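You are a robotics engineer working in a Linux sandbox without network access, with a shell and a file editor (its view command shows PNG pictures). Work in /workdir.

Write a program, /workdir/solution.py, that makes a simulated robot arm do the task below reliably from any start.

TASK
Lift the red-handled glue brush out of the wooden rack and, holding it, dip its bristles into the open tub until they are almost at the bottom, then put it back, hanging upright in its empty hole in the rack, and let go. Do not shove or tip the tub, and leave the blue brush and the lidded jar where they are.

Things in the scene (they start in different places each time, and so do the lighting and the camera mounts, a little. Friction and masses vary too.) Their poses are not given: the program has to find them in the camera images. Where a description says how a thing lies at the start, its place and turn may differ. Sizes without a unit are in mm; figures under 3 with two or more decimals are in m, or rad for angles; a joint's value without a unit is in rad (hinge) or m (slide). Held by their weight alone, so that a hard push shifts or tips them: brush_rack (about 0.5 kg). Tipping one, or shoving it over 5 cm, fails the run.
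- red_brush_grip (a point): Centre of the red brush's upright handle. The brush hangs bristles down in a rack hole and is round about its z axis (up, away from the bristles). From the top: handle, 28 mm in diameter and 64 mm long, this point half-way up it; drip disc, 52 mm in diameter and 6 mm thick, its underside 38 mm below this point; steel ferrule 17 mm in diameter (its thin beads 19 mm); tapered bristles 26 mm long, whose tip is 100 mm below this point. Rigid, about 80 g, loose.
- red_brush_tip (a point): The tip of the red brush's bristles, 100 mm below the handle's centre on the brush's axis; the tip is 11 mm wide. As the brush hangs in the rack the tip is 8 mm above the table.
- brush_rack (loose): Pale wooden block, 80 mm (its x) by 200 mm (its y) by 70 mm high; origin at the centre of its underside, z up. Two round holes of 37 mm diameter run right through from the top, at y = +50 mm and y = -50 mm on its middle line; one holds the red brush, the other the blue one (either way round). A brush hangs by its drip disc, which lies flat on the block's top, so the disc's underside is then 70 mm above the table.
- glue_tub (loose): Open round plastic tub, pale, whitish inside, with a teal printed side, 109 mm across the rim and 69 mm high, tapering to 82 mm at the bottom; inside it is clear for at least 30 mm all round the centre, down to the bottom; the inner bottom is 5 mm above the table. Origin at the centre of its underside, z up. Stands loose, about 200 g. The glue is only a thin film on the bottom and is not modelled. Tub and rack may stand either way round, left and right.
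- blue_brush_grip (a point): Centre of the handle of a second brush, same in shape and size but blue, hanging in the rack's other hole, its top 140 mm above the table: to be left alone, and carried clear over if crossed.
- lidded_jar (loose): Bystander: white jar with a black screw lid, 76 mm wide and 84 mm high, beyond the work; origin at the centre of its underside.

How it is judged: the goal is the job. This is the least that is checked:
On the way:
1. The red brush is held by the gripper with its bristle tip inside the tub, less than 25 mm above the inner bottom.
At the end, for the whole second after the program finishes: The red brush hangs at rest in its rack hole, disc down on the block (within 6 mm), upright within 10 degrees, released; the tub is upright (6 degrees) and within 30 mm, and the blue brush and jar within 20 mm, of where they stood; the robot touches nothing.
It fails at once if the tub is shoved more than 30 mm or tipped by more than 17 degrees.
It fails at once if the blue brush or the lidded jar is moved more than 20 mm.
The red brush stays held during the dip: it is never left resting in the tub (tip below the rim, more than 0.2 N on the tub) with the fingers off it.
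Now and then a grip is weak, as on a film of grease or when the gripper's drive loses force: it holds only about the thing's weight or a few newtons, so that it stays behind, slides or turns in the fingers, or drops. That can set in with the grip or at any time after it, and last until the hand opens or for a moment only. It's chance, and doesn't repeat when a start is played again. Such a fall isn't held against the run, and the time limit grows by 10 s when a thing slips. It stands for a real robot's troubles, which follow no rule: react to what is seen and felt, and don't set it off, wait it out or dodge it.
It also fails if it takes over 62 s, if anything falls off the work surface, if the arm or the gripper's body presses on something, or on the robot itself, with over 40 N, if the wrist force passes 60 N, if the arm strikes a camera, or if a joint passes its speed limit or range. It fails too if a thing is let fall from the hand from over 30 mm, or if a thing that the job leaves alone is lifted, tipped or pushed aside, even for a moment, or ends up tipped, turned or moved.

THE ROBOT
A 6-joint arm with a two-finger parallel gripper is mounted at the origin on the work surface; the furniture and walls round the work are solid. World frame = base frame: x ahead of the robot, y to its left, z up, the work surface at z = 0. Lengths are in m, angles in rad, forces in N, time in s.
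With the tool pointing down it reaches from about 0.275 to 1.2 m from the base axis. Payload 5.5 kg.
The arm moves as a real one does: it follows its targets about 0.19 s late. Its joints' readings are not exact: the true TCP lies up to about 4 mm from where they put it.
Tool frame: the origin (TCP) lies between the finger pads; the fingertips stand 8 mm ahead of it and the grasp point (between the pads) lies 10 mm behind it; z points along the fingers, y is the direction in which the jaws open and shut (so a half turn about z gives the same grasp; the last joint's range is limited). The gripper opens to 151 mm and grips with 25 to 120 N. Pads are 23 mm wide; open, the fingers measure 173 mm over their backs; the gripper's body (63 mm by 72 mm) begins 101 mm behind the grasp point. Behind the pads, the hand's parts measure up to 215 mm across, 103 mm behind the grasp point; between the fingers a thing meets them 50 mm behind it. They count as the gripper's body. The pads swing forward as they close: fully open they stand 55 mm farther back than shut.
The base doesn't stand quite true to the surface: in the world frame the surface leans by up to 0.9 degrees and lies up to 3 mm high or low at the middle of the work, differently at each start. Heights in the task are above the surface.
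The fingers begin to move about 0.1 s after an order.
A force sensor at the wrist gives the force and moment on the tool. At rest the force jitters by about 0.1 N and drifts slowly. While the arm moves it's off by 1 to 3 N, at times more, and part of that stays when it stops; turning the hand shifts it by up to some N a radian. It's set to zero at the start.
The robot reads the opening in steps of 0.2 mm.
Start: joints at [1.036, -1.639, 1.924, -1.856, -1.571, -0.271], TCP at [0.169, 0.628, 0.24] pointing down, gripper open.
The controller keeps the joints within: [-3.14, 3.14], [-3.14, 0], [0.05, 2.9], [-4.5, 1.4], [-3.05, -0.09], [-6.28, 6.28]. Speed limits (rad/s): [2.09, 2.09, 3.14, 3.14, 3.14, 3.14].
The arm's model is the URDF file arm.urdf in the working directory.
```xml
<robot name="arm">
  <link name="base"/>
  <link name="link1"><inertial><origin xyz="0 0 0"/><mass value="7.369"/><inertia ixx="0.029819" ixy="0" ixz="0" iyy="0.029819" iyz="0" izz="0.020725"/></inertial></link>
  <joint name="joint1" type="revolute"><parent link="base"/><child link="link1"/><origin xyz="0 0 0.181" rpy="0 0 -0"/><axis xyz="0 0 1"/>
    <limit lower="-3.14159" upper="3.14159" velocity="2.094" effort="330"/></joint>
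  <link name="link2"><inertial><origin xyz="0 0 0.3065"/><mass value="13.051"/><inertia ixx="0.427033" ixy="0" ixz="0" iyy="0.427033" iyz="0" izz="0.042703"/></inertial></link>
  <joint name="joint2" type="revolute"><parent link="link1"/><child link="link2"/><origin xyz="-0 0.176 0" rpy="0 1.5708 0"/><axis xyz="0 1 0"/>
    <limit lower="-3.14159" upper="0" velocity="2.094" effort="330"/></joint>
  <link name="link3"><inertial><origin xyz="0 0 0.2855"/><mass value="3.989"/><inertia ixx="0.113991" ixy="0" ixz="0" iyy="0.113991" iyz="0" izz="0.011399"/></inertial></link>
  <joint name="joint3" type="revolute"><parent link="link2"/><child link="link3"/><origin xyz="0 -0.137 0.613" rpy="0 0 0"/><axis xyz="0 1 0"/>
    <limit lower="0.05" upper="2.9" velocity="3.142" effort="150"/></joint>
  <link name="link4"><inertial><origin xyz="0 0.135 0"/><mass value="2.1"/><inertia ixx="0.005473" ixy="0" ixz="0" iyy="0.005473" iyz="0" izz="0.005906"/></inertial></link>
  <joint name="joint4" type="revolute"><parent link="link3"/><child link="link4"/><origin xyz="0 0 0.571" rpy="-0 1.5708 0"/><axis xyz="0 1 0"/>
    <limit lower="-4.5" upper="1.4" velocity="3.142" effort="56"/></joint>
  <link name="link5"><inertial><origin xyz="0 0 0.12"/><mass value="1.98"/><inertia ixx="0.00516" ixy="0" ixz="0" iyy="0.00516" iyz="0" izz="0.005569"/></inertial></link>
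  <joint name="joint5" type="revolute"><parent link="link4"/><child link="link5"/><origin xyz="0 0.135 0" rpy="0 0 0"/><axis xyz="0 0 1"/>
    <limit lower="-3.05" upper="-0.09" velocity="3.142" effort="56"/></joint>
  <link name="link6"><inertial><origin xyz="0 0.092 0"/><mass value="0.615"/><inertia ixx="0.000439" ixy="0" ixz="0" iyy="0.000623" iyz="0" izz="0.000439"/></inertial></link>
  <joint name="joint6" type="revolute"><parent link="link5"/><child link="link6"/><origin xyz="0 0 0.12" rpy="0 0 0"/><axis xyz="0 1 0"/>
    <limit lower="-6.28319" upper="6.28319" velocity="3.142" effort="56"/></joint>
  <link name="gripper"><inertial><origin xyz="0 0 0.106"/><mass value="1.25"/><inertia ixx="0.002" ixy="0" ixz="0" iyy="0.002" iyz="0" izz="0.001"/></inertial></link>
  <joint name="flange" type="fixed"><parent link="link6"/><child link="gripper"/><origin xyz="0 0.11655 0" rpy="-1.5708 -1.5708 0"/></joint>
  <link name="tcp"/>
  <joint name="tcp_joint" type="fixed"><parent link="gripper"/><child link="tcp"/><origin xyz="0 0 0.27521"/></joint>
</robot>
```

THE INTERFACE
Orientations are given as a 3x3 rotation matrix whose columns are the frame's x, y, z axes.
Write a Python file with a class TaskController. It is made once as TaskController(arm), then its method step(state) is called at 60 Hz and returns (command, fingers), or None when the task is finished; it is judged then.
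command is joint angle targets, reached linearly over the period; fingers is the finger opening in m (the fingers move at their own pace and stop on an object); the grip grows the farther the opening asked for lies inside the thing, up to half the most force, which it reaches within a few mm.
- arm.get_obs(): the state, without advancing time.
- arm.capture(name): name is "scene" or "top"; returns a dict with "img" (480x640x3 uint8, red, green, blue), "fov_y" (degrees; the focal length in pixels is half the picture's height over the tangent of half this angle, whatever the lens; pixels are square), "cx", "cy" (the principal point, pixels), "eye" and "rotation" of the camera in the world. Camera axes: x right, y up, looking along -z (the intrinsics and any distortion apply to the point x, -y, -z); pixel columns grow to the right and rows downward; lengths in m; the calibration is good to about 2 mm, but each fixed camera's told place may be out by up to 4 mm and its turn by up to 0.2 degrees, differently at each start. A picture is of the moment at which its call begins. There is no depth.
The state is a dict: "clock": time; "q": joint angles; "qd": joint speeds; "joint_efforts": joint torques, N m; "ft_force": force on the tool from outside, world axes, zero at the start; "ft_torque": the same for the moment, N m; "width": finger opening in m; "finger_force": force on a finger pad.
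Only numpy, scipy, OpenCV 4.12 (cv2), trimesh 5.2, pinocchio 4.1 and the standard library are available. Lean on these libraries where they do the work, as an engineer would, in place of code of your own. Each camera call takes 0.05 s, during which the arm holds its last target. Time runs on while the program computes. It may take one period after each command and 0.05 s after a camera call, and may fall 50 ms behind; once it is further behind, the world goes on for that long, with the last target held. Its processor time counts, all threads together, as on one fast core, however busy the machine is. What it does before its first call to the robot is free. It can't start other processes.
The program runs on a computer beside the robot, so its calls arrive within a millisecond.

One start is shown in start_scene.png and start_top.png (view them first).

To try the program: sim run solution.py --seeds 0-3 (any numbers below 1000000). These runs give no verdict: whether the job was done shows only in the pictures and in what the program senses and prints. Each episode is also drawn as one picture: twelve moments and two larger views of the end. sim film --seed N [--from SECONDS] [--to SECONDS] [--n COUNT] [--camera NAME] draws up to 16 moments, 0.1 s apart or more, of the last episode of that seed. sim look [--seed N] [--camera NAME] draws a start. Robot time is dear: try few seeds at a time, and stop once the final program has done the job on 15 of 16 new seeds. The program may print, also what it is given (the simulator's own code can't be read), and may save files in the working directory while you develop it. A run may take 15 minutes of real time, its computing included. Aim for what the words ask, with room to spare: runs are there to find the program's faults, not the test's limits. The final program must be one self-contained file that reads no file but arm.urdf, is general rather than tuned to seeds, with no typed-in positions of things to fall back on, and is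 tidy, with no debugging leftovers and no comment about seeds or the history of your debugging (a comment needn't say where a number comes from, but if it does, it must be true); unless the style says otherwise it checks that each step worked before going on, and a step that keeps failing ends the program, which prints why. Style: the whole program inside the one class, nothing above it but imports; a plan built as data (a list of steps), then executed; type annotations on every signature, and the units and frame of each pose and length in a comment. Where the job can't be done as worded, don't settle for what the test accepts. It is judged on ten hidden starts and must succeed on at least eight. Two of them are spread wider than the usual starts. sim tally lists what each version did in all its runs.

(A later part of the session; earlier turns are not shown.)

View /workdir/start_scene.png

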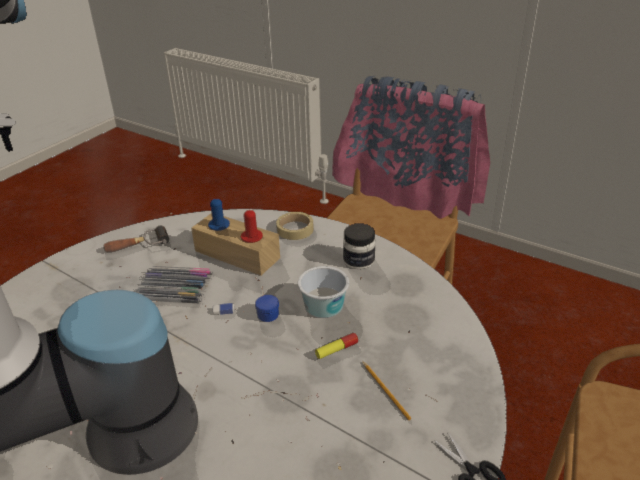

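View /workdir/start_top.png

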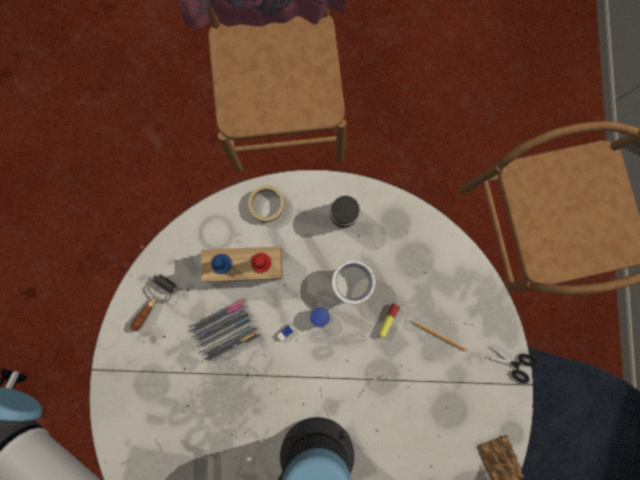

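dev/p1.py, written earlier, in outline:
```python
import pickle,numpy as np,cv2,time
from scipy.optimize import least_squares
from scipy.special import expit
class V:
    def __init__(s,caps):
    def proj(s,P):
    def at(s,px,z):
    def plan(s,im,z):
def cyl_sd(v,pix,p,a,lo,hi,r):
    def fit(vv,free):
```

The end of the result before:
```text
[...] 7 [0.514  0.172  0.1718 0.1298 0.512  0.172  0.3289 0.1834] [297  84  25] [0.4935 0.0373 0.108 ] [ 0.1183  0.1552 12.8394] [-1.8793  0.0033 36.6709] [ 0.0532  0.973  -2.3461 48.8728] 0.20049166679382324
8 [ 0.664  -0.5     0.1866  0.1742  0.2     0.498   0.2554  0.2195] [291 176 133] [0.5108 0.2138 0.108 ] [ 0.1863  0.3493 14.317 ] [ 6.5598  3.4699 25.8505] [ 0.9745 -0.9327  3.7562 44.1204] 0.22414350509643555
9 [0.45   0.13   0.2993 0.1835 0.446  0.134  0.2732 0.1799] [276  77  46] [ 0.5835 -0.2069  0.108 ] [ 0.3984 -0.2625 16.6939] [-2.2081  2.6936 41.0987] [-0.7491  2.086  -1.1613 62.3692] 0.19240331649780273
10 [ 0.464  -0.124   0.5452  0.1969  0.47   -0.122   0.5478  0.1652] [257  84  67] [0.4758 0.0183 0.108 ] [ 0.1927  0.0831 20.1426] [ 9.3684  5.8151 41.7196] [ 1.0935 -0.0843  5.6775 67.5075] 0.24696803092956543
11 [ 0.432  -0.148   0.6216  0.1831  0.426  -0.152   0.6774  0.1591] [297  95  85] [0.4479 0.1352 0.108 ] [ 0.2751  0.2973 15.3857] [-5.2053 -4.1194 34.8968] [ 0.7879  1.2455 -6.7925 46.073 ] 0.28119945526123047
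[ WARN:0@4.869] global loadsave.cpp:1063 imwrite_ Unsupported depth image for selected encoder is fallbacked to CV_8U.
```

```bash
cd /workdir/dev; cat > p2.py <<'E'
from p1 import *
tubs=[(.528,-.152),(.53,.28),(.604,-.092),(.516,.218),(.468,-.216),(.448,.124),(.444,-.146),(.514,.172),(.468,-.23),(.45,.13),(.464,-.124),(.432,-.148)]
T=[]
for i in range(12):
    d=pickle.load(open(f's{i}.pkl','rb')); vs=[V(d['top']),V(d['scene'])]
    out=[];row=[]
    for v in vs:
        g=np.log(v.plan(v.im[...,2],.069)+.1)
        gx=cv2.Sobel(g,cv2.CV_32F,1,0)/8;gy=cv2.Sobel(g,cv2.CV_32F,0,1)/8
        m=np.sqrt(gx*gx+gy*gy+.02**2);gx/=m;gy/=m
        yy,xx=np.mgrid[-35:36,-35:36]*2.; rr=np.hypot(xx,yy)+1e-9
        k=np.exp(-.5*((rr-48)/1.5)**2);k/=k.sum()
        s=cv2.filter2D(gx,-1,k*xx/rr)+cv2.filter2D(gy,-1,k*yy/rr)
        j=np.unravel_index(s.argmax(),s.shape); s2=s.copy(); cv2.circle(s2,(int(j[1]),int(j[0])),15,0,-1)
        out+= [.2+.002*j[0],-.5+.002*j[1],s.max(),s2.max()]
        a=int((tubs[i][0]-.2)/.002);b=int((tubs[i][1]+.5)/.002)
        row.append(cv2.resize(v.plan(v.im,.069)[a-40:a+40,b-40:b+40,::-1],None,fx=2.5,fy=2.5))
    T.append(np.hstack(row))
    print(i,np.array(out))
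cv2.imwrite('m.png',np.clip(np.vstack([np.hstack(T[k:k+3]) for k in (0,3,6,9)])*180,0,255).astype(np.uint8))
E
python3 p2.py
```

View /workdir/dev/m.png

```text
0 [ 0.644   0.122   0.9648  0.9154  0.526  -0.154   0.743   0.6312]
1 [0.638  0.13   0.9566 0.6782 0.58   0.076  0.8391 0.7083]
2 [ 0.642   0.116   0.9593  0.9138  0.598  -0.09    0.8349  0.6804]
3 [0.64   0.12   0.9596 0.626  0.514  0.22   0.7996 0.7847]
4 [ 0.638   0.124   0.9618  0.741   0.474  -0.212   0.6612  0.6423]
5 [0.64   0.122  0.9622 0.9393 0.574  0.074  0.8726 0.7283]
6 [ 0.64    0.122   0.9635  0.9138  0.45   -0.14    0.6713  0.6392]
7 [0.642  0.124  0.9687 0.8138 0.514  0.174  0.8179 0.6929]
8 [ 0.64    0.124   0.9606  0.6816  0.462  -0.236   0.6693  0.5401]
9 [0.642  0.124  0.9691 0.9095 0.578  0.082  0.852  0.7487]
10 [0.642  0.126  0.9497 0.8859 0.586  0.08   0.6847 0.6777]
11 [ 0.432  -0.148   0.9198  0.8715  0.426  -0.152   0.9082  0.7292]
```

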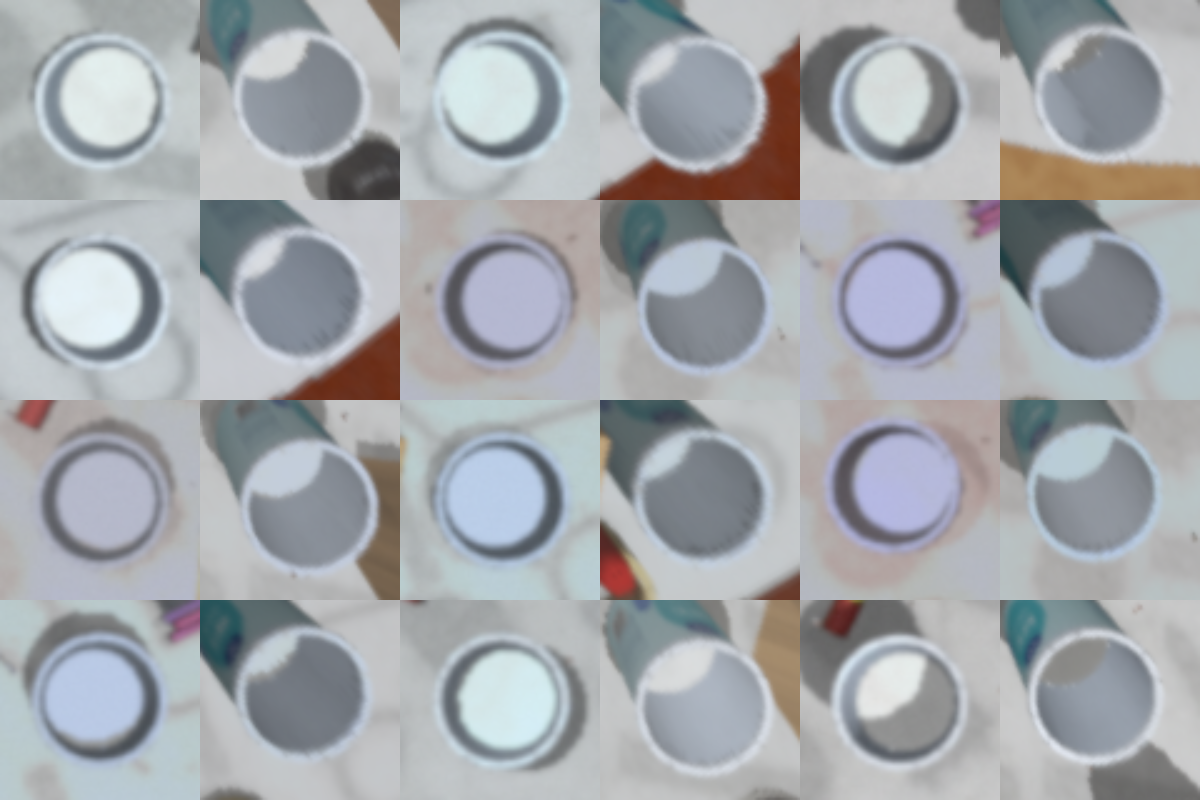

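```bash
cd /workdir/dev; cat > p3.py <<'E'
from p1 import *
for i in range(12):
    d=pickle.load(open(f's{i}.pkl','rb')); vs=[V(d['top']),V(d['scene'])]
    S=[]
    for v in vs:
        P=v.plan(v.im,.069)
        g=np.log(P[...,0]+.1)
        gx=cv2.Sobel(g,cv2.CV_32F,1,0)/8;gy=cv2.Sobel(g,cv2.CV_32F,0,1)/8
        m=np.sqrt(gx*gx+gy*gy+.02**2)
        pale=np.clip((P[...,2]/(P[...,0]+.01)-.75)/.15,0,1)
        gx*=pale/m;gy*=pale/m
        yy,xx=np.mgrid[-35:36,-35:36]*2.; rr=np.hypot(xx,yy)+1e-9
        k=np.exp(-.5*((rr-48.5)/1.5)**2);k/=k.sum()
        S.append(np.maximum(0,cv2.filter2D(gx,-1,k*xx/rr)+cv2.filter2D(gy,-1,k*yy/rr)))
    s=S[0]*cv2.dilate(S[1],cv2.getStructuringElement(cv2.MORPH_ELLIPSE,(19,19)))
    j=np.unravel_index(s.argmax(),s.shape); s2=s.copy(); cv2.circle(s2,(int(j[1]),int(j[0])),15,0,-1)
    j2=np.unravel_index(s2.argmax(),s.shape)
    print(i,np.array([.2+.002*j[0],-.5+.002*j[1],s.max(),S[0][j],s2.max(),.2+.002*j2[0],-.5+.002*j2[1]]))
E
python3 p3.py
```

```text
0 [ 0.528  -0.152   0.5721  0.9051  0.2262  0.666  -0.06  ]
1 [ 0.53    0.28    0.3348  0.6139  0.1964  0.652  -0.038 ]
2 [ 0.604  -0.092   0.7156  0.9018  0.3057  0.528   0.014 ]
3 [ 0.516   0.218   0.3827  0.5155  0.165   0.668  -0.028 ]
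4 [ 0.468  -0.214   0.4945  0.7784  0.1665  0.662  -0.026 ]
5 [ 0.446   0.122   0.7104  0.9631  0.1944  0.642  -0.024 ]
6 [ 0.444  -0.146   0.5702  0.9235  0.166   0.632   0.012 ]
7 [ 0.514   0.17    0.6941  0.8445  0.2564  0.618  -0.038 ]
8 [ 0.454  -0.236   0.4325  0.6823  0.2166  0.628  -0.014 ]
9 [ 0.45    0.128   0.6252  0.9042  0.1525  0.654  -0.042 ]
10 [ 0.464  -0.124   0.5117  0.891   0.1862  0.646  -0.02  ]
11 [ 0.432  -0.148   0.775   0.903   0.2486  0.614  -0.036 ]
```

```bash
cd /workdir; cat > dev/exp1.py <<'E'
import numpy as np, pickle, pinocchio as pin
class TaskController:
    def __init__(s, arm):
        s.arm=arm; s.m=pin.buildModelFromUrdf('arm.urdf'); s.d=s.m.createData(); s.f=s.m.getFrameId('tcp'); s.g=s.run(); s.log=[]; s.pics={}; s.w=.07; s.tag='start'
    def fk(s,q):
        pin.framesForwardKinematics(s.m,s.d,q); return s.d.oMf[s.f].copy()
    def ik(s,T,q):
        for _ in range(20):
            e=pin.log6(s.fk(q).actInv(T)).vector
            if np.abs(e).max()<1e-6:break
            q=q+np.linalg.solve(pin.computeFrameJacobian(s.m,s.d,q,s.f),e)
        return q
    def move(s,p,R,dur,tag):
        s.tag=tag; A=s.fk(s.q); w=pin.log3(A.rotation.T@R); n=int(dur*60)
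        for i in range(1,n+1):
            t=i/n;u=t**3*(10-15*t+6*t*t)
            s.q=s.ik(pin.SE3(A.rotation@pin.exp3(w*u),A.translation+u*(p-A.translation)),s.q); yield
        yield from s.wait(.5)
        s.snap(tag)
    def snap(s,tag): s.pics[tag]=dict(scene=[s.arm.capture('scene')],top=[s.arm.capture('top')],T=s.fk(s.s['q']).homogeneous,w=s.s['width'])
    def wait(s,t):
        for _ in range(int(t*60)): yield
    def run(s):
        s.q=s.s['q'].copy(); s.snap('start'); e=round(s.pics['start']['top'][0]['eye'][0],5)
        k,red,blue,tub={0.43242:(0,(.5063,.0826),(.466,-.009),(.528,-.152)),0.43687:(10,(.476,.018),(.497,.116),(.464,-.124))}[e]
        u=np.r_[np.subtract(red,blue),0];u/=np.linalg.norm(u); y=np.cross([0,0,1],u); R0=s.fk(s.q).rotation; print(R0)
        y*=np.sign(y@R0[:,1]); z=np.array([0,0,-1.]); R=np.c_[np.cross(y,z),y,z]
        yield from s.move(np.r_[red,.19],R,2.2,'above')
        yield from s.move(np.r_[red,.098],R,1,'around')
        s.w=.018; s.tag='close'; yield from s.wait(1.5); s.snap('close')
        yield from s.move(np.r_[red,.2],R,1.2,'lift')
        yield from s.move(np.r_[red,.27],R,.8,'lift2')
        yield from s.move(np.r_[tub,.27],R,1.4,'tub')
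        yield from s.move(np.r_[tub,.106],R,1.4,'dip')
        yield from s.move(np.r_[tub,.27],R,1.2,'up')
        yield from s.move(np.r_[red,.27],R,1.4,'back')
        yield from s.move(np.r_[red,.11],R,1.4,'in')
        yield from s.move(np.r_[red,.098],R,.8,'seat')
        s.w=.07; s.tag='open'; yield from s.wait(1); s.snap('open')
        yield from s.move(np.r_[red,.22],R,1,'out')
        pickle.dump((s.log,s.pics),open(f'dev/e{k}.pkl','wb'))
    def step(s,st):
        s.s=st
        try: next(s.g)
        except StopIteration: return None
        s.log.append(dict(st,tag=s.tag,p=s.fk(st['q']).translation,pc=s.fk(s.q).translation))
        return s.q,s.w
E
sim run dev/exp1.py --seeds 0; sim run dev/exp1.py --seeds 10; python3 -c "import matplotlib"
```

```text
seed 0: ran (24.5 s)
  peaks (forces smoothed over 0.04 s; joint_speed as a share of its limit): {'wrist_N': 10.06, 'joint_speed': 0.55}
  printed:
    [[ 2.60699130e-01  9.65420097e-01 -2.10561042e-05]
     [ 9.65420096e-01 -2.60699131e-01 -4.91883222e-05]
     [-5.29767028e-05 -7.50463330e-06 -9.99999999e-01]]
seed 0 drawn, picture: /workdir/pics/film_15_0.png
1 run
seed 10: ran (24.5 s)
  peaks (forces smoothed over 0.04 s; joint_speed as a share of its limit): {'wrist_N': 11.45, 'joint_speed': 0.64}
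  printed:
    [[ 2.60709670e-01  9.65417249e-01 -6.52108220e-05]
     [ 9.65417247e-01 -2.60709674e-01 -7.04901921e-05]
     [-8.50535394e-05 -4.45781776e-05 -9.99999995e-01]]
seed 10 drawn, picture: /workdir/pics/film_16_10.png
1 run
Traceback (most recent call last):
  File "<string>", line 1, in <module>
    import matplotlib
ModuleNotFoundError: No module named 'matplotlib'
```

View /workdir/pics/film_15_0.png

```bash
cd /workdir/dev; cat > v1.py <<'E'
from p1 import *
T=[]
for k in (0,10):
    log,pics=pickle.load(open(f'e{k}.pkl','rb'))
    for i,l in enumerate(log):
        if (k==0 and i%9==0) or (l['tag']=='close' and i%3==0 and k==10): print(f"{l['clock']:.2f} {l['tag']:6s} p{np.round(l['p']*1000,1)} e{np.round((l['pc']-l['p'])*1000,1)} F{np.round(l['ft_force'],1)} M{np.round(l['ft_torque'],2)} w{l['width']*1000:.1f} f{l['finger_force']:.1f}")
    row=[]
    for tag in ('around','close','lift','lift2','tub','dip','back','open'):
        p=pics[tag]; v=V(p['scene']); c=v.proj(p['T'][:3,3]); im=p['scene'][0]['img'][...,::-1]
        x,y=c.astype(int); cr=cv2.resize(im[y-50:y+50,x-35:x+35],None,fx=4.5,fy=4.5,interpolation=cv2.INTER_CUBIC)
        cv2.circle(cr,tuple(((c-[x-35,y-50]+.5)*4.5).astype(int).tolist()),2,(0,255,0),-1); row.append(cr)
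    T+= [np.hstack(row[:4]),np.hstack(row[4:])]
cv2.imwrite('m.png',np.vstack(T))
E
python3 v1.py
```

View /workdir/dev/m.png

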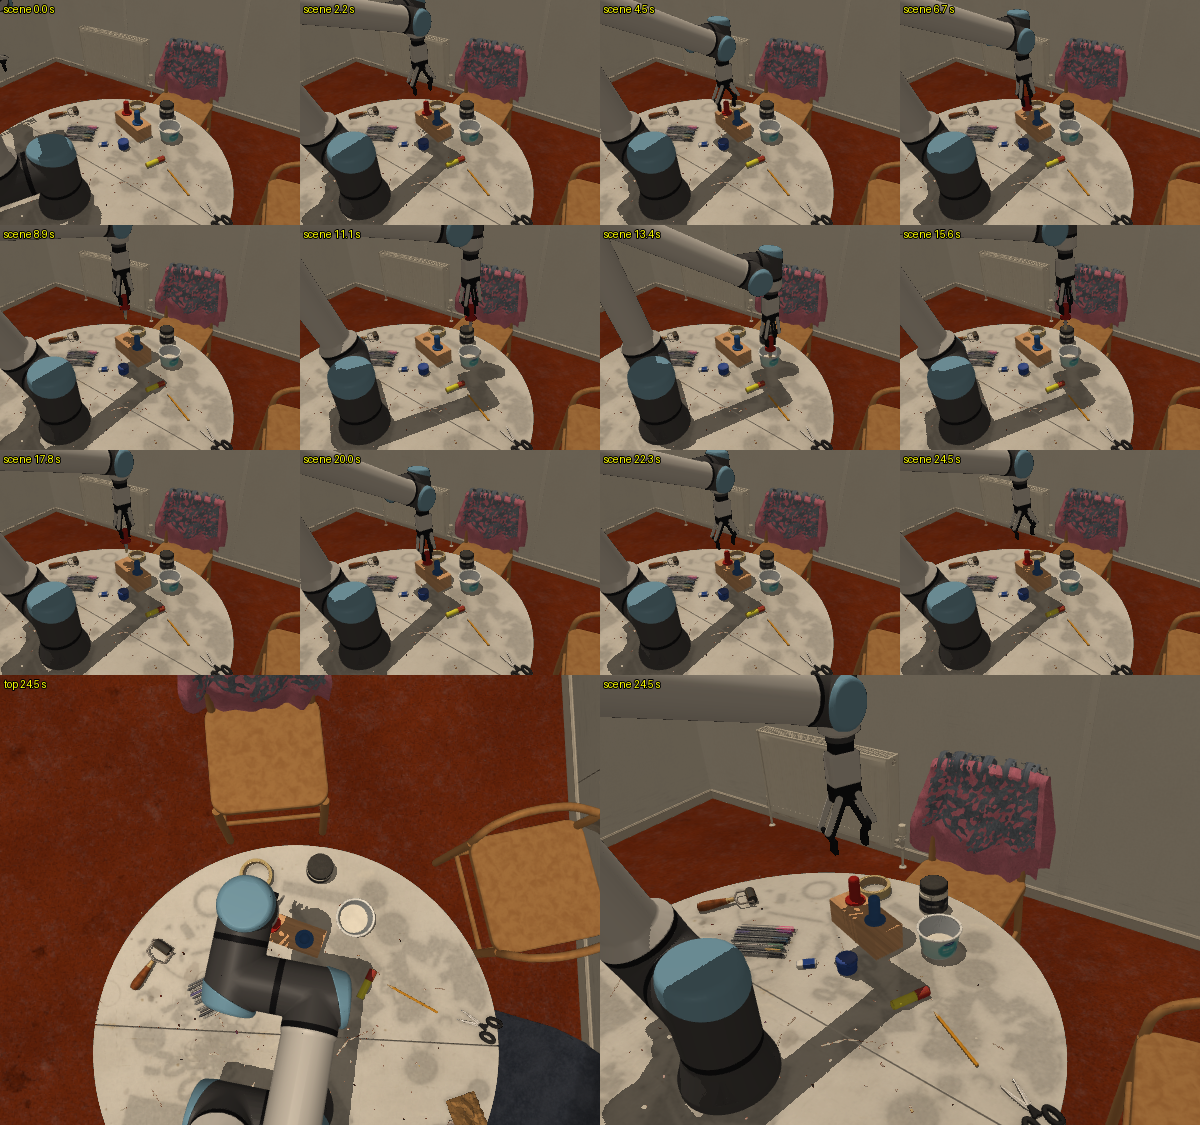

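```text
0.00 above  p[169.5 627.5 240. ] e[ 0. -0. -0.] F[0. 0. 0.] M[-0. -0.  0.] w150.8 f0.0
0.25 above  p[169.6 627.4 240. ] e[ 1.2 -2.  -0.2] F[-0.1  0.1 -0. ] M[0.03 0.02 0.01] w146.3 f0.0
0.40 above  p[170.8 625.4 239.8] e[  6.7 -10.9  -1. ] F[-0.7  0.7  0.4] M[0.1  0.07 0.  ] w126.9 f0.0
0.55 above  p[176.5 616.3 238.9] e[ 15.8 -25.7  -2.3] F[-0.8  1.4 -0.7] M[ 0.18  0.12 -0.  ] w100.0 f0.0
0.70 above  p[189.5 595.7 237.2] e[ 26.5 -43.4  -4.1] F[-1.6  1.3 -0. ] M[ 0.21  0.14 -0.01] w72.4 f0.0
0.85 above  p[211.3 561.5 234.3] e[ 36.6 -60.9  -5.9] F[-0.6  0.2  0.3] M[ 0.2   0.13 -0.  ] w70.0 f0.0
1.00 above  p[241.5 514.  230.1] e[ 44.8 -75.4  -7.4] F[-0.5  1.3 -0.8] M[ 0.17  0.1  -0.01] w70.0 f0.0
1.15 above  p[278.5 455.7 224.8] e[ 49.9 -85.2  -8.4] F[0.3 0.8 0. ] M[0.1  0.07 0.  ] w70.0 f0.0
1.30 above  p[319.7 390.3 218.8] e[ 51.5 -89.   -8.7] F[-1.6  0.2 -0.3] M[0.05 0.02 0.  ] w70.0 f0.0
1.45 above  p[361.9 322.6 212.3] e[ 49.6 -86.6  -8.2] F[-0.  -1.4 -0.2] M[-0.02 -0.03 -0.  ] w70.0 f0.0
1.60 above  p[402.2 257.3 206.1] e[ 44.4 -78.   -7.3] F[0.5 0.7 0.3] M[-0.08 -0.07  0.01] w70.0 f0.0
1.75 above  p[437.7 198.7 200.6] e[ 36.4 -64.   -5.9] F[ 0.4  0.2 -0.5] M[-0.14 -0.09 -0.  ] w70.0 f0.0
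1.90 above  p[466.3 150.8 196.3] e[ 26.5 -46.4  -4.3] F[ 1.2 -1.3 -0.1] M[-0.19 -0.11  0.  ] w70.0 f0.0
2.05 above  p[486.8 116.  193.1] e[ 16.1 -27.9  -2.6] F[ 1.8 -0.9  0. ] M[-0.2  -0.13  0.01] w70.0 f0.0
2.20 above  p[499.   95.2 191.1] e[  7.1 -12.3  -1.1] F[-0.1 -1.  -0. ] M[-0.16 -0.08  0.01] w70.0 f0.0
2.35 above  p[504.4  85.9 190.3] e[ 1.9 -3.3 -0.3] F[ 0.5 -0.5 -0.4] M[-0.08 -0.06 -0.  ] w70.0 f0.0
2.50 above  p[505.9  83.3 190.1] e[ 0.4 -0.7 -0.1] F[ 0.1 -0.1 -0.3] M[-0.01 -0.01  0.  ] w70.0 f0.0
2.65 above  p[506.2  82.8 190. ] e[ 0.1 -0.2 -0. ] F[ 0.3  0.1 -0.1] M[ 0.   -0.01 -0.01] w70.0 f0.0
2.80 around p[506.3  82.6 190. ] e[ 0. -0. -0.] F[ 0.3  0.1 -0.2] M[ 0.    0.01 -0.01] w70.0 f0.0
3.05 around p[506.3  82.6 189.9] e[-0.  -0.  -3.2] F[0.3 0.  0.1] M[ 0.01 -0.   -0.01] w70.0 f0.0
3.20 around p[506.5  82.6 187. ] e[ -0.2   0.  -14.1] F[-0.1 -0.2  0.7] M[0.01 0.   0.01] w70.0 f0.0
3.35 around p[506.6  82.6 175.6] e[ -0.3   0.  -25.9] F[-0.1 -0.7  1. ] M[0.01 0.02 0.  ] w70.0 f0.0
3.50 around p[506.7  82.5 155.6] e[ -0.4   0.1 -31. ] F[ 0.6  0.4 -0.2] M[0.02 0.01 0.01] w70.0 f0.0
3.65 around p[506.6  82.5 131.9] e[ -0.3   0.1 -25.9] F[-0.4  0.1 -0.7] M[ 0.02  0.   -0.  ] w70.0 f0.0
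3.80 around p[506.4  82.6 112.3] e[ -0.1   0.  -13.9] F[ 0.4 -0.2 -0.4] M[ 0.01 -0.   -0.  ] w70.0 f0.0
3.95 around p[506.1  82.6 101.9] e[ 0.2 -0.  -3.9] F[-0.   0.3 -0.8] M[ 0.    0.01 -0.01] w70.0 f0.0
4.10 around p[506.2  82.7  98.8] e[ 0.1 -0.1 -0.8] F[ 0.1  0.1 -0.2] M[ 0.01 -0.01  0.  ] w70.0 f0.0
4.25 around p[506.3  82.6  98.2] e[-0.  -0.  -0.2] F[0.3 0.1 0.1] M[ 0.01  0.   -0.01] w70.0 f0.0
4.40 close  p[506.3  82.6  98. ] e[ 0. -0. -0.] F[ 0.1  0.2 -0. ] M[0.02 0.   0.  ] w70.0 f0.0
4.65 close  p[506.3  82.6  98. ] e[ 0.  0. -0.] F[ 0.3  0.2 -0.2] M[ 0.01 -0.02 -0.01] w63.7 f0.0
4.80 close  p[506.3  82.6  98. ] e[ 0. -0.  0.] F[ 0.3  0.2 -0.2] M[ 0.02 -0.01 -0.01] w39.7 f0.0
4.95 close  p[506.8  82.5  98.5] e[-0.5  0.1 -0.5] F[-0.2  0.1  6. ] M[-0.01  0.18  0.01] w24.9 f60.0
5.10 close  p[506.8  82.5  98.5] e[-0.5  0.1 -0.5] F[-0.4  0.1  6. ] M[0.03 0.26 0.01] w24.9 f60.0
5.25 close  p[506.8  82.5  98.5] e[-0.5  0.1 -0.5] F[-0.4 -0.1  6.1] M[0.04 0.25 0.  ] w24.9 f60.0
5.40 close  p[506.8  82.5  98.5] e[-0.5  0.1 -0.5] F[-0.4  0.2  6. ] M[ 0.02  0.25 -0.01] w24.9 f60.0
5.55 close  p[506.8  82.5  98.5] e[-0.5  0.1 -0.5] F[-0.3  0.   6.2] M[ 0.03  0.25 -0.01] w24.9 f60.0
5.70 close  p[506.8  82.5  98.5] e[-0.5  0.1 -0.5] F[-0.5  0.2  6.1] M[ 0.03  0.25 -0.02] w24.9 f60.0
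5.85 close  p[506.8  82.5  98.5] e[-0.5  0.1 -0.5] F[-0.4  0.1  6.1] M[ 0.03  0.24 -0.01] w24.9 f60.0
6.00 lift   p[506.8  82.5  98.4] e[-0.5  0.1 -0.4] F[-0.2  0.1  6.1] M[ 0.03  0.26 -0.  ] w24.9 f60.0
6.25 lift   p[506.8  82.5  98.5] e[-0.5  0.1  1.6] F[ 0.7 -0.   3.4] M[-0.02 -0.23 -0.  ] w24.9 f59.8
6.40 lift   p[506.1  82.6 100. ] e[ 0.2 -0.  10.1] F[ 0.   0.  -1.5] M[ 0.02  0.   -0.  ] w24.9 f60.0
6.55 lift   p[506.1  82.6 108.1] e[ 0.2 -0.  20.4] F[-0.6 -0.5 -1.7] M[0.02 0.01 0.01] w24.9 f60.0
6.70 lift   p[506.2  82.6 123.9] e[ 0.1 -0.  27.8] F[ 1.2 -0.  -0.7] M[0.01 0.   0.01] w24.9 f60.0
6.85 lift   p[506.4  82.6 145.2] e[-0.1 -0.  29.1] F[ 0.9 -0.  -0.1] M[0.01 0.01 0.01] w24.9 f60.0
7.00 lift   p[506.6  82.5 167.2] e[-0.3  0.1 23.6] F[ 0.1  0.1 -0.2] M[ 0.02  0.01 -0.  ] w24.9 f60.0
7.15 lift   p[506.6  82.6 185.1] e[-0.3  0.  13.7] F[0.4 0.4 0.7] M[ 0.02  0.   -0.  ] w24.9 f60.0
7.30 lift   p[506.5  82.5 195.4] e[-0.2  0.1  4.6] F[ 0.1 -0.2 -0.4] M[-0.    0.01  0.  ] w24.9 f60.0
7.45 lift   p[506.3  82.6 199. ] e[-0. -0.  1.] F[ 0.2  0.1 -0.7] M[ 0.01 -0.   -0.01] w24.9 f60.0
7.60 lift   p[506.3  82.6 199.8] e[-0.   0.   0.2] F[ 0.3  0.2 -0.8] M[ 0.02 -0.01 -0.  ] w24.9 f60.0
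7.75 lift   p[506.3  82.6 200. ] e[0. 0. 0.] F[ 0.3  0.2 -0.9] M[ 0.01 -0.02 -0.  ] w24.9 f60.0
8.00 lift2  p[506.3  82.6 200. ] e[0.  0.  1.8] F[ 0.4  0.3 -0.9] M[ 0.02 -0.01  0.  ] w24.9 f60.0
8.15 lift2  p[506.2  82.6 201.9] e[ 0.1 -0.  12.8] F[-0.2 -0.1 -1.6] M[ 0.01 -0.    0.  ] w24.9 f60.0
8.30 lift2  p[506.1  82.6 212.1] e[ 0.2 -0.  25.6] F[ 0.5 -0.2 -1.6] M[ 0.01  0.   -0.  ] w24.9 f60.0
8.45 lift2  p[506.3  82.6 231.7] e[-0.  -0.  27.7] F[-0.6 -0.  -0.6] M[ 0.02 -0.01 -0.01] w24.9 f60.0
8.60 lift2  p[506.5  82.6 252.4] e[-0.2  0.  16.9] F[ 0.4 -0.5 -0.5] M[ 0.   -0.01  0.  ] w24.9 f60.0
8.75 lift2  p[506.6  82.6 265.1] e[-0.3  0.   4.9] F[0.6 0.3 0.1] M[ 0.02 -0.01  0.  ] w24.9 f60.0
8.90 lift2  p[506.4  82.6 268.9] e[-0.1  0.   1.1] F[ 0.1 -0.  -0.7] M[0.02 0.01 0.01] w24.9 f60.0
9.05 lift2  p[506.3  82.6 269.7] e[ 0.  -0.   0.3] F[-0.1 -0.2 -0.8] M[ 0.01  0.02 -0.  ] w24.9 f60.0
9.20 tub    p[506.3  82.6 269.9] e[0.  0.  0.1] F[-0.  -0.1 -0.8] M[0.01 0.   0.  ] w24.9 f60.0
9.45 tub    p[506.3  82.5 269.9] e[ 0.3 -3.2  0.1] F[-0.   0.2 -0.7] M[0.05 0.   0.01] w24.9 f60.0
9.60 tub    p[506.5  79.4 269.9] e[  1.5 -15.6   0.1] F[ 0.5  0.6 -0.1] M[0.16 0.03 0.01] w24.9 f60.0
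9.75 tub    p[507.8  66.6 270. ] e[  3.  -33.2   0. ] F[-0.1  0.9 -0.7] M[ 0.23  0.03 -0.  ] w24.9 f60.0
9.90 tub    p[510.5  40.3 270. ] e[  4.2 -49.1   0. ] F[-0.8  1.8 -1.1] M[ 0.23  0.02 -0.  ] w24.9 f60.0
10.05 tub    p[514.4   2.3 270. ] e[  4.7 -57.8   0. ] F[-0.   1.9 -1. ] M[ 0.14  0.01 -0.01] w24.9 f60.0
10.20 tub    p[518.8 -42.  269.9] e[  4.3 -56.6   0.1] F[-0.3  0.9 -1.4] M[-0.   -0.01 -0.  ] w24.9 f60.0
10.35 tub    p[522.7 -84.9 270. ] e[  3.3 -45.7   0. ] F[ 0.2 -1.6 -1.3] M[-0.12 -0.02  0.01] w24.9 f60.0
10.50 tub    p[ 525.5 -119.3  270. ] e[  2.1 -28.4   0. ] F[ 0.4 -1.4  0.1] M[-0.19 -0.01 -0.  ] w24.9 f60.0
10.65 tub    p[ 527.2 -140.5  269.9] e[  0.8 -11.4   0.1] F[ 0.6 -1.4 -0.2] M[-0.18 -0.01 -0.  ] w24.9 f60.0
10.80 tub    p[ 527.8 -149.2  269.9] e[ 0.2 -2.8  0.1] F[-0.2 -0.8 -0.6] M[-0.08 -0.01 -0.  ] w24.9 f60.0
10.95 tub    p[ 527.9 -151.4  269.9] e[ 0.1 -0.6  0.1] F[ 0.3  0.  -0.8] M[-0.    0.   -0.01] w24.9 f60.0
11.10 tub    p[ 528.  -151.8  269.9] e[ 0.  -0.2  0.1] F[ 0.1 -0.  -0.8] M[ 0.02  0.   -0.  ] w24.9 f60.0
11.35 dip    p[ 528. -152.  270.] e[ 0.  -0.  -0.1] F[ 0.   0.1 -0.9] M[0.02 0.   0.  ] w24.9 f60.0
11.50 dip    p[ 528.  -152.   269.6] e[ 0.  -0.  -4.4] F[-0.   0.1 -1. ] M[0.03 0.01 0.  ] w24.9 f60.0
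11.65 dip    p[ 528.1 -152.   265.8] e[ -0.1   0.  -14.9] F[0.3 0.  0.6] M[ 0.02 -0.   -0.01] w24.9 f60.0
11.80 dip    p[ 528.2 -152.1  253.8] e[ -0.2   0.1 -27.3] F[-0.   0.1  0.4] M[ 0.03  0.01 -0.  ] w24.9 f60.0
11.95 dip    p[ 528.4 -152.2  232.3] e[ -0.4   0.2 -37. ] F[ 1.4 -0.5 -0.3] M[ 0.02 -0.01 -0.  ] w24.9 f60.0
12.10 dip    p[ 528.4 -152.3  203.6] e[ -0.4   0.3 -40.7] F[ 0.2  0.  -0.9] M[ 0.02  0.01 -0.01] w24.9 f60.0
12.25 dip    p[ 528.4 -152.2  172.2] e[ -0.4   0.2 -37.3] F[ 0.2  1.  -1. ] M[ 0.02  0.01 -0.  ] w24.9 f60.0
12.40 dip    p[ 528.2 -152.2  143.6] e[ -0.2   0.2 -27.8] F[-0.7  0.5 -2. ] M[ 0.03  0.   -0.  ] w24.9 f60.0
12.55 dip    p[ 528.  -152.   122.4] e[  0.   -0.  -15.2] F[-0.   0.7 -0.9] M[ 0.02 -0.01 -0.  ] w24.9 f60.0
12.70 dip    p[ 527.8 -151.9  110.9] e[ 0.2 -0.1 -4.9] F[ 0.  -0.3 -1.3] M[ 0.02 -0.   -0.  ] w24.9 f60.1
12.85 dip    p[ 527.9 -151.9  107. ] e[ 0.1 -0.1 -1. ] F[ 0.   0.1 -0.7] M[ 0.02  0.   -0.01] w24.9 f60.0
13.00 dip    p[ 527.9 -152.   106.2] e[ 0.1 -0.  -0.2] F[ 0.3 -0.2 -0.6] M[ 0.02 -0.   -0.01] w24.9 f60.0
13.15 dip    p[ 528. -152.  106.] e[ 0. -0. -0.] F[ 0.4 -0.1 -0.5] M[ 0.02 -0.   -0.  ] w24.9 f60.0
13.40 up     p[ 527.9 -152.   106. ] e[ 0.1 -0.   1.3] F[ 0.2 -0.  -0.5] M[ 0.01  0.   -0.01] w24.9 f60.1
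13.55 up     p[ 527.8 -151.9  107.4] e[ 0.2 -0.1 11.2] F[ 0.1  0.3 -1.4] M[ 0.02 -0.    0.01] w24.9 f60.1
13.70 up     p[ 527.8 -151.9  116.5] e[ 0.2 -0.1 27.4] F[ 0.1 -0.  -2. ] M[0.01 0.01 0.01] w24.9 f60.1
13.85 up     p[ 527.9 -152.   137.9] e[ 0.1 -0.  41.6] F[-0.5  0.2 -1.3] M[0.03 0.   0.  ] w24.9 f60.1
14.00 up     p[ 528.2 -152.2  169.8] e[-0.2  0.2 47.3] F[-0.2  0.6 -0. ] M[ 0.01 -0.02 -0.01] w24.9 f60.1
14.15 up     p[ 528.5 -152.4  205.9] e[-0.5  0.4 42. ] F[-0.1  1.2 -0.5] M[ 0.02 -0.   -0.  ] w24.9 f60.1
14.30 up     p[ 528.6 -152.4  237.7] e[-0.6  0.4 27.8] F[0.2 0.5 0.4] M[0.02 0.   0.  ] w24.9 f60.0
14.45 up     p[ 528.4 -152.2  258.5] e[-0.4  0.2 11.5] F[0.  0.3 0. ] M[ 0.04  0.01 -0.  ] w24.9 f60.0
14.60 up     p[ 528.2 -152.1  267.3] e[-0.2  0.1  2.7] F[ 0.1  0.2 -0.2] M[0.01 0.01 0.  ] w24.9 f60.0
14.75 up     p[ 528.  -152.   269.3] e[-0.  -0.   0.7] F[ 0.   0.  -0.7] M[0.02 0.01 0.01] w24.9 f60.0
14.90 up     p[ 528.  -152.   269.8] e[ 0.  -0.   0.2] F[ 0.1 -0.  -0.8] M[ 0.01  0.01 -0.  ] w24.9 f60.0
15.15 back   p[ 528.  -152.   269.9] e[0.  0.2 0.1] F[ 0.   0.  -0.9] M[ 0.01 -0.   -0.01] w24.9 f60.0
15.30 back   p[ 527.9 -151.5  269.9] e[-0.5  6.3  0.1] F[ 0.2 -0.5 -0.9] M[-0.08 -0.01 -0.01] w24.9 f60.0
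15.45 back   p[ 527.4 -145.9  269.9] e[-2.  21.2  0.1] F[ 0.5 -0.6 -0.3] M[-0.17 -0.02 -0.  ] w24.9 f60.0
15.60 back   p[ 526.  -128.7  269.9] e[-3.7 39.   0.1] F[ 0.8 -1.7 -0.4] M[-0.2  -0.01 -0.  ] w24.9 f60.0
15.75 back   p[523.4 -97.9 269.9] e[-5.3 52.8  0.1] F[ 1.3 -1.3 -0.8] M[-0.15 -0.01 -0.  ] w24.9 f60.0
15.90 back   p[520.  -56.9 269.9] e[-6.1 58.2  0.1] F[ 0.8 -0.2 -1. ] M[-0.05  0.01 -0.01] w24.9 f60.0
16.05 back   p[516.  -12.1 270. ] e[-5.9 53.5  0. ] F[ 0.4 -0.5 -0.5] M[ 0.08  0.02 -0.  ] w24.9 f60.1
16.20 back   p[512.1  28.6 270. ] e[-4.5 40.  -0. ] F[-0.1  0.4 -1.4] M[ 0.18  0.02 -0.  ] w24.9 f60.1
16.35 back   p[508.9  58.7 269.9] e[-2.5 22.1  0.1] F[ 0.1  0.5 -0.7] M[ 0.23  0.04 -0.  ] w24.9 f60.1
16.50 back   p[507.1  75.3 270. ] e[-0.8  7.3  0. ] F[ 0.2  1.1 -0.6] M[0.18 0.02 0.  ] w24.9 f60.1
16.65 back   p[506.4  80.9 269.9] e[-0.1  1.7  0.1] F[ 0.   0.4 -0.7] M[ 0.08  0.02 -0.  ] w24.9 f60.1
16.80 back   p[506.3  82.2 269.9] e[0.  0.4 0.1] F[ 0.2  0.1 -0.8] M[ 0.03 -0.    0.  ] w24.9 f60.1
16.95 back   p[506.3  82.6 269.9] e[0.  0.  0.1] F[ 0.2 -0.2 -0.7] M[0.01 0.01 0.  ] w24.9 f60.1
17.20 in     p[506.3  82.6 270. ] e[ 0.   0.  -0.8] F[ 0.2 -0.2 -0.6] M[0.01 0.01 0.  ] w24.9 f60.1
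17.35 in     p[506.3  82.6 269. ] e[-0.   0.  -7.2] F[ 0.2 -0.2 -0.4] M[-0.  0. -0.] w24.9 f60.1
17.50 in     p[506.4  82.6 263. ] e[ -0.1   0.  -18.6] F[0.1 0.2 0. ] M[0.01 0.   0.  ] w24.9 f60.1
17.65 in     p[506.6  82.6 248.2] e[ -0.3   0.  -30.3] F[ 0.3  0.7 -0.2] M[ 0.01 -0.   -0.  ] w24.9 f60.1
17.80 in     p[506.7  82.5 224.5] e[ -0.4   0.1 -38.1] F[ 0.5 -0.2  0.6] M[0.02 0.01 0.  ] w24.9 f60.1
17.95 in     p[506.8  82.5 195. ] e[ -0.5   0.1 -39.4] F[-0.1  1.5  0.3] M[0.02 0.   0.01] w24.9 f60.1
18.10 in     p[506.7  82.5 164.7] e[ -0.4   0.1 -33.9] F[-0.7 -0.3 -1. ] M[0.01 0.01 0.  ] w24.9 f60.1
18.25 in     p[506.4  82.6 138.8] e[ -0.1   0.  -23.1] F[-0.7 -0.6 -1.9] M[0.03 0.01 0.01] w24.9 f60.1
18.40 in     p[506.3  82.6 121.3] e[  0.  -0. -11.] F[ 0.3  0.3 -1.2] M[0.01 0.   0.01] w24.9 f60.1
18.55 in     p[506.1  82.6 112.9] e[ 0.2 -0.  -2.9] F[-0.2  0.2 -0.8] M[ 0.02 -0.   -0.  ] w24.9 f60.1
18.70 in     p[506.1  82.6 110.5] e[ 0.2 -0.  -0.5] F[ 0.2  0.1 -0.8] M[ 0.02  0.   -0.  ] w24.9 f60.1
18.85 in     p[506.2  82.6 110.1] e[ 0.1 -0.  -0.1] F[ 0.   0.1 -0.7] M[0.02 0.01 0.  ] w24.9 f60.1
19.00 seat   p[506.2  82.6 109.9] e[0.1 0.  0.1] F[ 0.  -0.1 -0.6] M[ 0.01  0.01 -0.01] w24.9 f60.1
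19.25 seat   p[506.2  82.6 109.9] e[ 0.1 -0.  -0.7] F[ 0.1  0.1 -0.6] M[0.01 0.01 0.  ] w24.9 f60.1
19.40 seat   p[506.3  82.6 109.2] e[ 0. -0. -3.] F[-0.  -0.2 -0.8] M[ 0.01  0.01 -0.  ] w24.9 f60.1
19.55 seat   p[506.3  82.6 106.9] e[-0.   0.  -4.7] F[ 0.2  0.1 -0.6] M[ 0.02  0.   -0.  ] w24.9 f60.1
19.70 seat   p[506.3  82.6 103.2] e[ 0.   0.  -4.2] F[ 0.2 -0.1 -0.8] M[0.01 0.01 0.  ] w24.9 f60.1
19.85 seat   p[506.2  82.6 100. ] e[ 0.1 -0.  -2. ] F[-0.1 -0.1 -1. ] M[ 0.01  0.   -0.01] w24.9 f60.1
20.00 seat   p[506.2  82.6  98.5] e[ 0.1  0.  -0.5] F[-1.1  0.3  5.1] M[0.11 0.61 0.01] w24.9 f60.7
20.15 seat   p[506.6  82.6  98.4] e[-0.3  0.  -0.4] F[-1.7  0.3  7.5] M[ 0.16  0.85 -0.01] w24.9 f61.0
20.30 seat   p[506.7  82.6  98.4] e[-0.4  0.  -0.4] F[-2.3  0.5  8.5] M[ 0.19  1.07 -0.01] w24.9 f61.1
20.55 open   p[506.7  82.5  98.4] e[-0.4  0.1 -0.4] F[-2.2  0.5  8.3] M[ 0.18  1.02 -0.  ] w24.9 f61.1
20.70 open   p[506.3  82.6  98.1] e[-0.  -0.  -0.1] F[ 0.2  0.2 -0.1] M[0.01 0.01 0.  ] w39.3 f0.0
20.85 open   p[506.3  82.6  98. ] e[-0. -0. -0.] F[0.1 0.1 0.3] M[ 0.02  0.   -0.  ] w63.4 f0.0
21.00 open   p[506.3  82.6  98. ] e[-0.  0. -0.] F[0.1 0.1 0.1] M[0.02 0.01 0.  ] w70.0 f0.0
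21.15 open   p[506.3  82.6  98.1] e[-0.  -0.  -0.1] F[0.3 0.3 0. ] M[ 0.03  0.   -0.  ] w70.0 f0.0
21.30 open   p[506.3  82.6  98. ] e[-0. -0.  0.] F[0.2 0.3 0.1] M[ 0.02 -0.   -0.  ] w70.0 f0.0
21.45 open   p[506.3  82.6  98. ] e[-0.  0.  0.] F[0.3 0.2 0.1] M[ 0.02 -0.   -0.  ] w70.0 f0.0
21.70 out    p[506.3  82.6  98. ] e[-0.  -0.   1.6] F[ 0.1  0.2 -0. ] M[ 0.02  0.   -0.  ] w70.0 f0.0
21.85 out    p[506.2  82.7  99.8] e[ 0.1 -0.1 13. ] F[ 0.7  0.1 -0.2] M[ 0.02 -0.01 -0.  ] w70.0 f0.0
22.00 out    p[506.1  82.6 110.5] e[ 0.2 -0.  29.8] F[-0.1  0.5 -0.7] M[ 0.02  0.01 -0.01] w70.0 f0.0
22.15 out    p[506.4  82.6 133.6] e[-0.1  0.  40.5] F[ 0.2  0.3 -1.3] M[ 0. -0.  0.] w70.0 f0.0
22.30 out    p[506.8  82.5 164.4] e[-0.5  0.1 38.3] F[ 0.5  0.7 -0.1] M[ 0.01 -0.01 -0.  ] w70.0 f0.0
22.45 out    p[506.9  82.5 193.3] e[-0.6  0.1 24.3] F[0.1 0.7 0.9] M[ 0.01 -0.    0.01] w70.0 f0.0
22.60 out    p[506.8  82.5 211.5] e[-0.5  0.1  8.5] F[-0.7  0.3  1.3] M[ 0.01  0.   -0.  ] w70.0 f0.0
22.75 out    p[506.6  82.6 218.1] e[-0.3  0.   1.9] F[0.2 0.3 0.4] M[ 0.02  0.   -0.01] w70.0 f0.0
22.90 out    p[506.4  82.5 219.6] e[-0.1  0.1  0.4] F[0.2 0.4 0.2] M[ 0.02 -0.01 -0.01] w70.0 f0.0
23.05 out    p[506.3  82.6 219.9] e[-0.   0.   0.1] F[0.1 0.1 0.2] M[ 0.01  0.01 -0.  ] w70.0 f0.0
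4.40 close  p[476.  18.  98.] e[-0.  0. -0.] F[ 0.  -0.1  0.1] M[0.01 0.   0.  ] w70.0 f0.0
4.55 close  p[476.  18.  98.] e[0. 0. 0.] F[-0.1 -0.   0. ] M[ 0. -0. -0.] w70.0 f0.0
4.60 close  p[476.  18.  98.] e[ 0. -0.  0.] F[-0.  -0.1  0. ] M[ 0.02 -0.   -0.01] w70.0 f0.0
4.65 close  p[476.  18.  98.] e[ 0.  0. -0.] F[-0.  -0.3 -0.1] M[ 0.02 -0.   -0.  ] w63.7 f0.0
4.70 close  p[476.  18.  98.] e[ 0. -0.  0.] F[-0.1 -0.2 -0.2] M[ 0.02  0.   -0.  ] w55.7 f0.0
4.75 close  p[476.  18.  98.] e[0. 0. 0.] F[-0.  -0.2 -0.1] M[ 0.02 -0.   -0.  ] w47.7 f0.0
4.80 close  p[476.  18.  98.] e[-0.  0. -0.] F[-0.1 -0.1 -0.1] M[ 0.02  0.   -0.  ] w39.7 f0.0
4.85 close  p[476.  18.  98.] e[0. 0. 0.] F[-0.  -0.1 -0. ] M[ 0.01  0.01 -0.01] w31.7 f0.0
4.90 close  p[476.3  17.9  98.3] e[-0.3  0.1 -0.3] F[-6.   1.8 22.1] M[0.73 2.75 0.01] w24.9 f59.5
4.95 close  p[476.5  17.8  98.6] e[-0.5  0.2 -0.6] F[-1.1  0.3  7.9] M[0.23 0.61 0.  ] w24.9 f59.5
5.00 close  p[476.5  17.8  98.5] e[-0.5  0.2 -0.5] F[-1.2  0.4  7.9] M[0.25 0.64 0.01] w24.9 f59.5
5.05 close  p[476.5  17.9  98.5] e[-0.5  0.1 -0.5] F[-1.1  0.3  7.8] M[ 0.24  0.64 -0.  ] w24.9 f59.5
5.10 close  p[476.5  17.8  98.5] e[-0.5  0.2 -0.5] F[-1.2  0.4  7.9] M[ 0.23  0.65 -0.01] w24.9 f59.5
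5.15 close  p[476.5  17.8  98.5] e[-0.5  0.2 -0.5] F[-1.2  0.3  7.8] M[ 0.25  0.64 -0.01] w24.9 f59.5
5.20 close  p[476.5  17.8  98.5] e[-0.5  0.2 -0.5] F[-1.2  0.4  7.9] M[0.24 0.63 0.01] w24.9 f59.5
5.25 close  p[476.5  17.8  98.6] e[-0.5  0.2 -0.6] F[-1.2  0.3  7.9] M[ 0.23  0.63 -0.  ] w24.9 f59.5
5.30 close  p[476.5  17.8  98.5] e[-0.5  0.2 -0.5] F[-1.1  0.3  7.9] M[ 0.24  0.63 -0.01] w24.9 f59.5
5.35 close  p[476.5  17.8  98.5] e[-0.5  0.2 -0.5] F[-1.2  0.3  7.6] M[ 0.24  0.63 -0.  ] w24.9 f59.5
5.40 close  p[476.5  17.8  98.5] e[-0.5  0.2 -0.5] F[-1.1  0.3  7.9] M[ 0.24  0.63 -0.  ] w24.9 f59.5
5.45 close  p[476.5  17.8  98.6] e[-0.5  0.2 -0.6] F[-1.1  0.3  7.8] M[0.24 0.63 0.  ] w24.9 f59.5
5.50 close  p[476.5  17.8  98.5] e[-0.5  0.2 -0.5] F[-1.1  0.3  7.8] M[ 0.25  0.64 -0.01] w24.9 f59.5
5.55 close  p[476.5  17.8  98.5] e[-0.5  0.2 -0.5] F[-1.2  0.2  7.8] M[0.24 0.64 0.01] w24.9 f59.5
5.60 close  p[476.5  17.8  98.5] e[-0.5  0.2 -0.5] F[-1.1  0.3  7.9] M[ 0.24  0.64 -0.  ] w24.9 f59.5
5.65 close  p[476.5  17.8  98.5] e[-0.5  0.2 -0.5] F[-1.2  0.3  7.7] M[0.23 0.63 0.  ] w24.9 f59.5
5.70 close  p[476.5  17.8  98.5] e[-0.5  0.2 -0.5] F[-1.2  0.3  7.7] M[ 0.25  0.63 -0.01] w24.9 f59.5
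5.75 close  p[476.5  17.8  98.5] e[-0.5  0.2 -0.5] F[-1.1  0.3  7.9] M[0.24 0.63 0.01] w24.9 f59.5
5.80 close  p[476.5  17.8  98.5] e[-0.5  0.2 -0.5] F[-1.2  0.2  7.9] M[ 0.24  0.64 -0.01] w24.9 f59.5
5.85 close  p[476.5  17.8  98.5] e[-0.5  0.2 -0.5] F[-1.2  0.3  7.8] M[ 0.24  0.64 -0.01] w24.9 f59.5
5.90 close  p[476.5  17.9  98.5] e[-0.5  0.1 -0.5] F[-1.1  0.4  7.8] M[0.24 0.63 0.01] w24.9 f59.5
5.95 close  p[476.5  17.8  98.5] e[-0.5  0.2 -0.5] F[-1.1  0.3  7.8] M[0.23 0.63 0.  ] w24.9 f59.5
```

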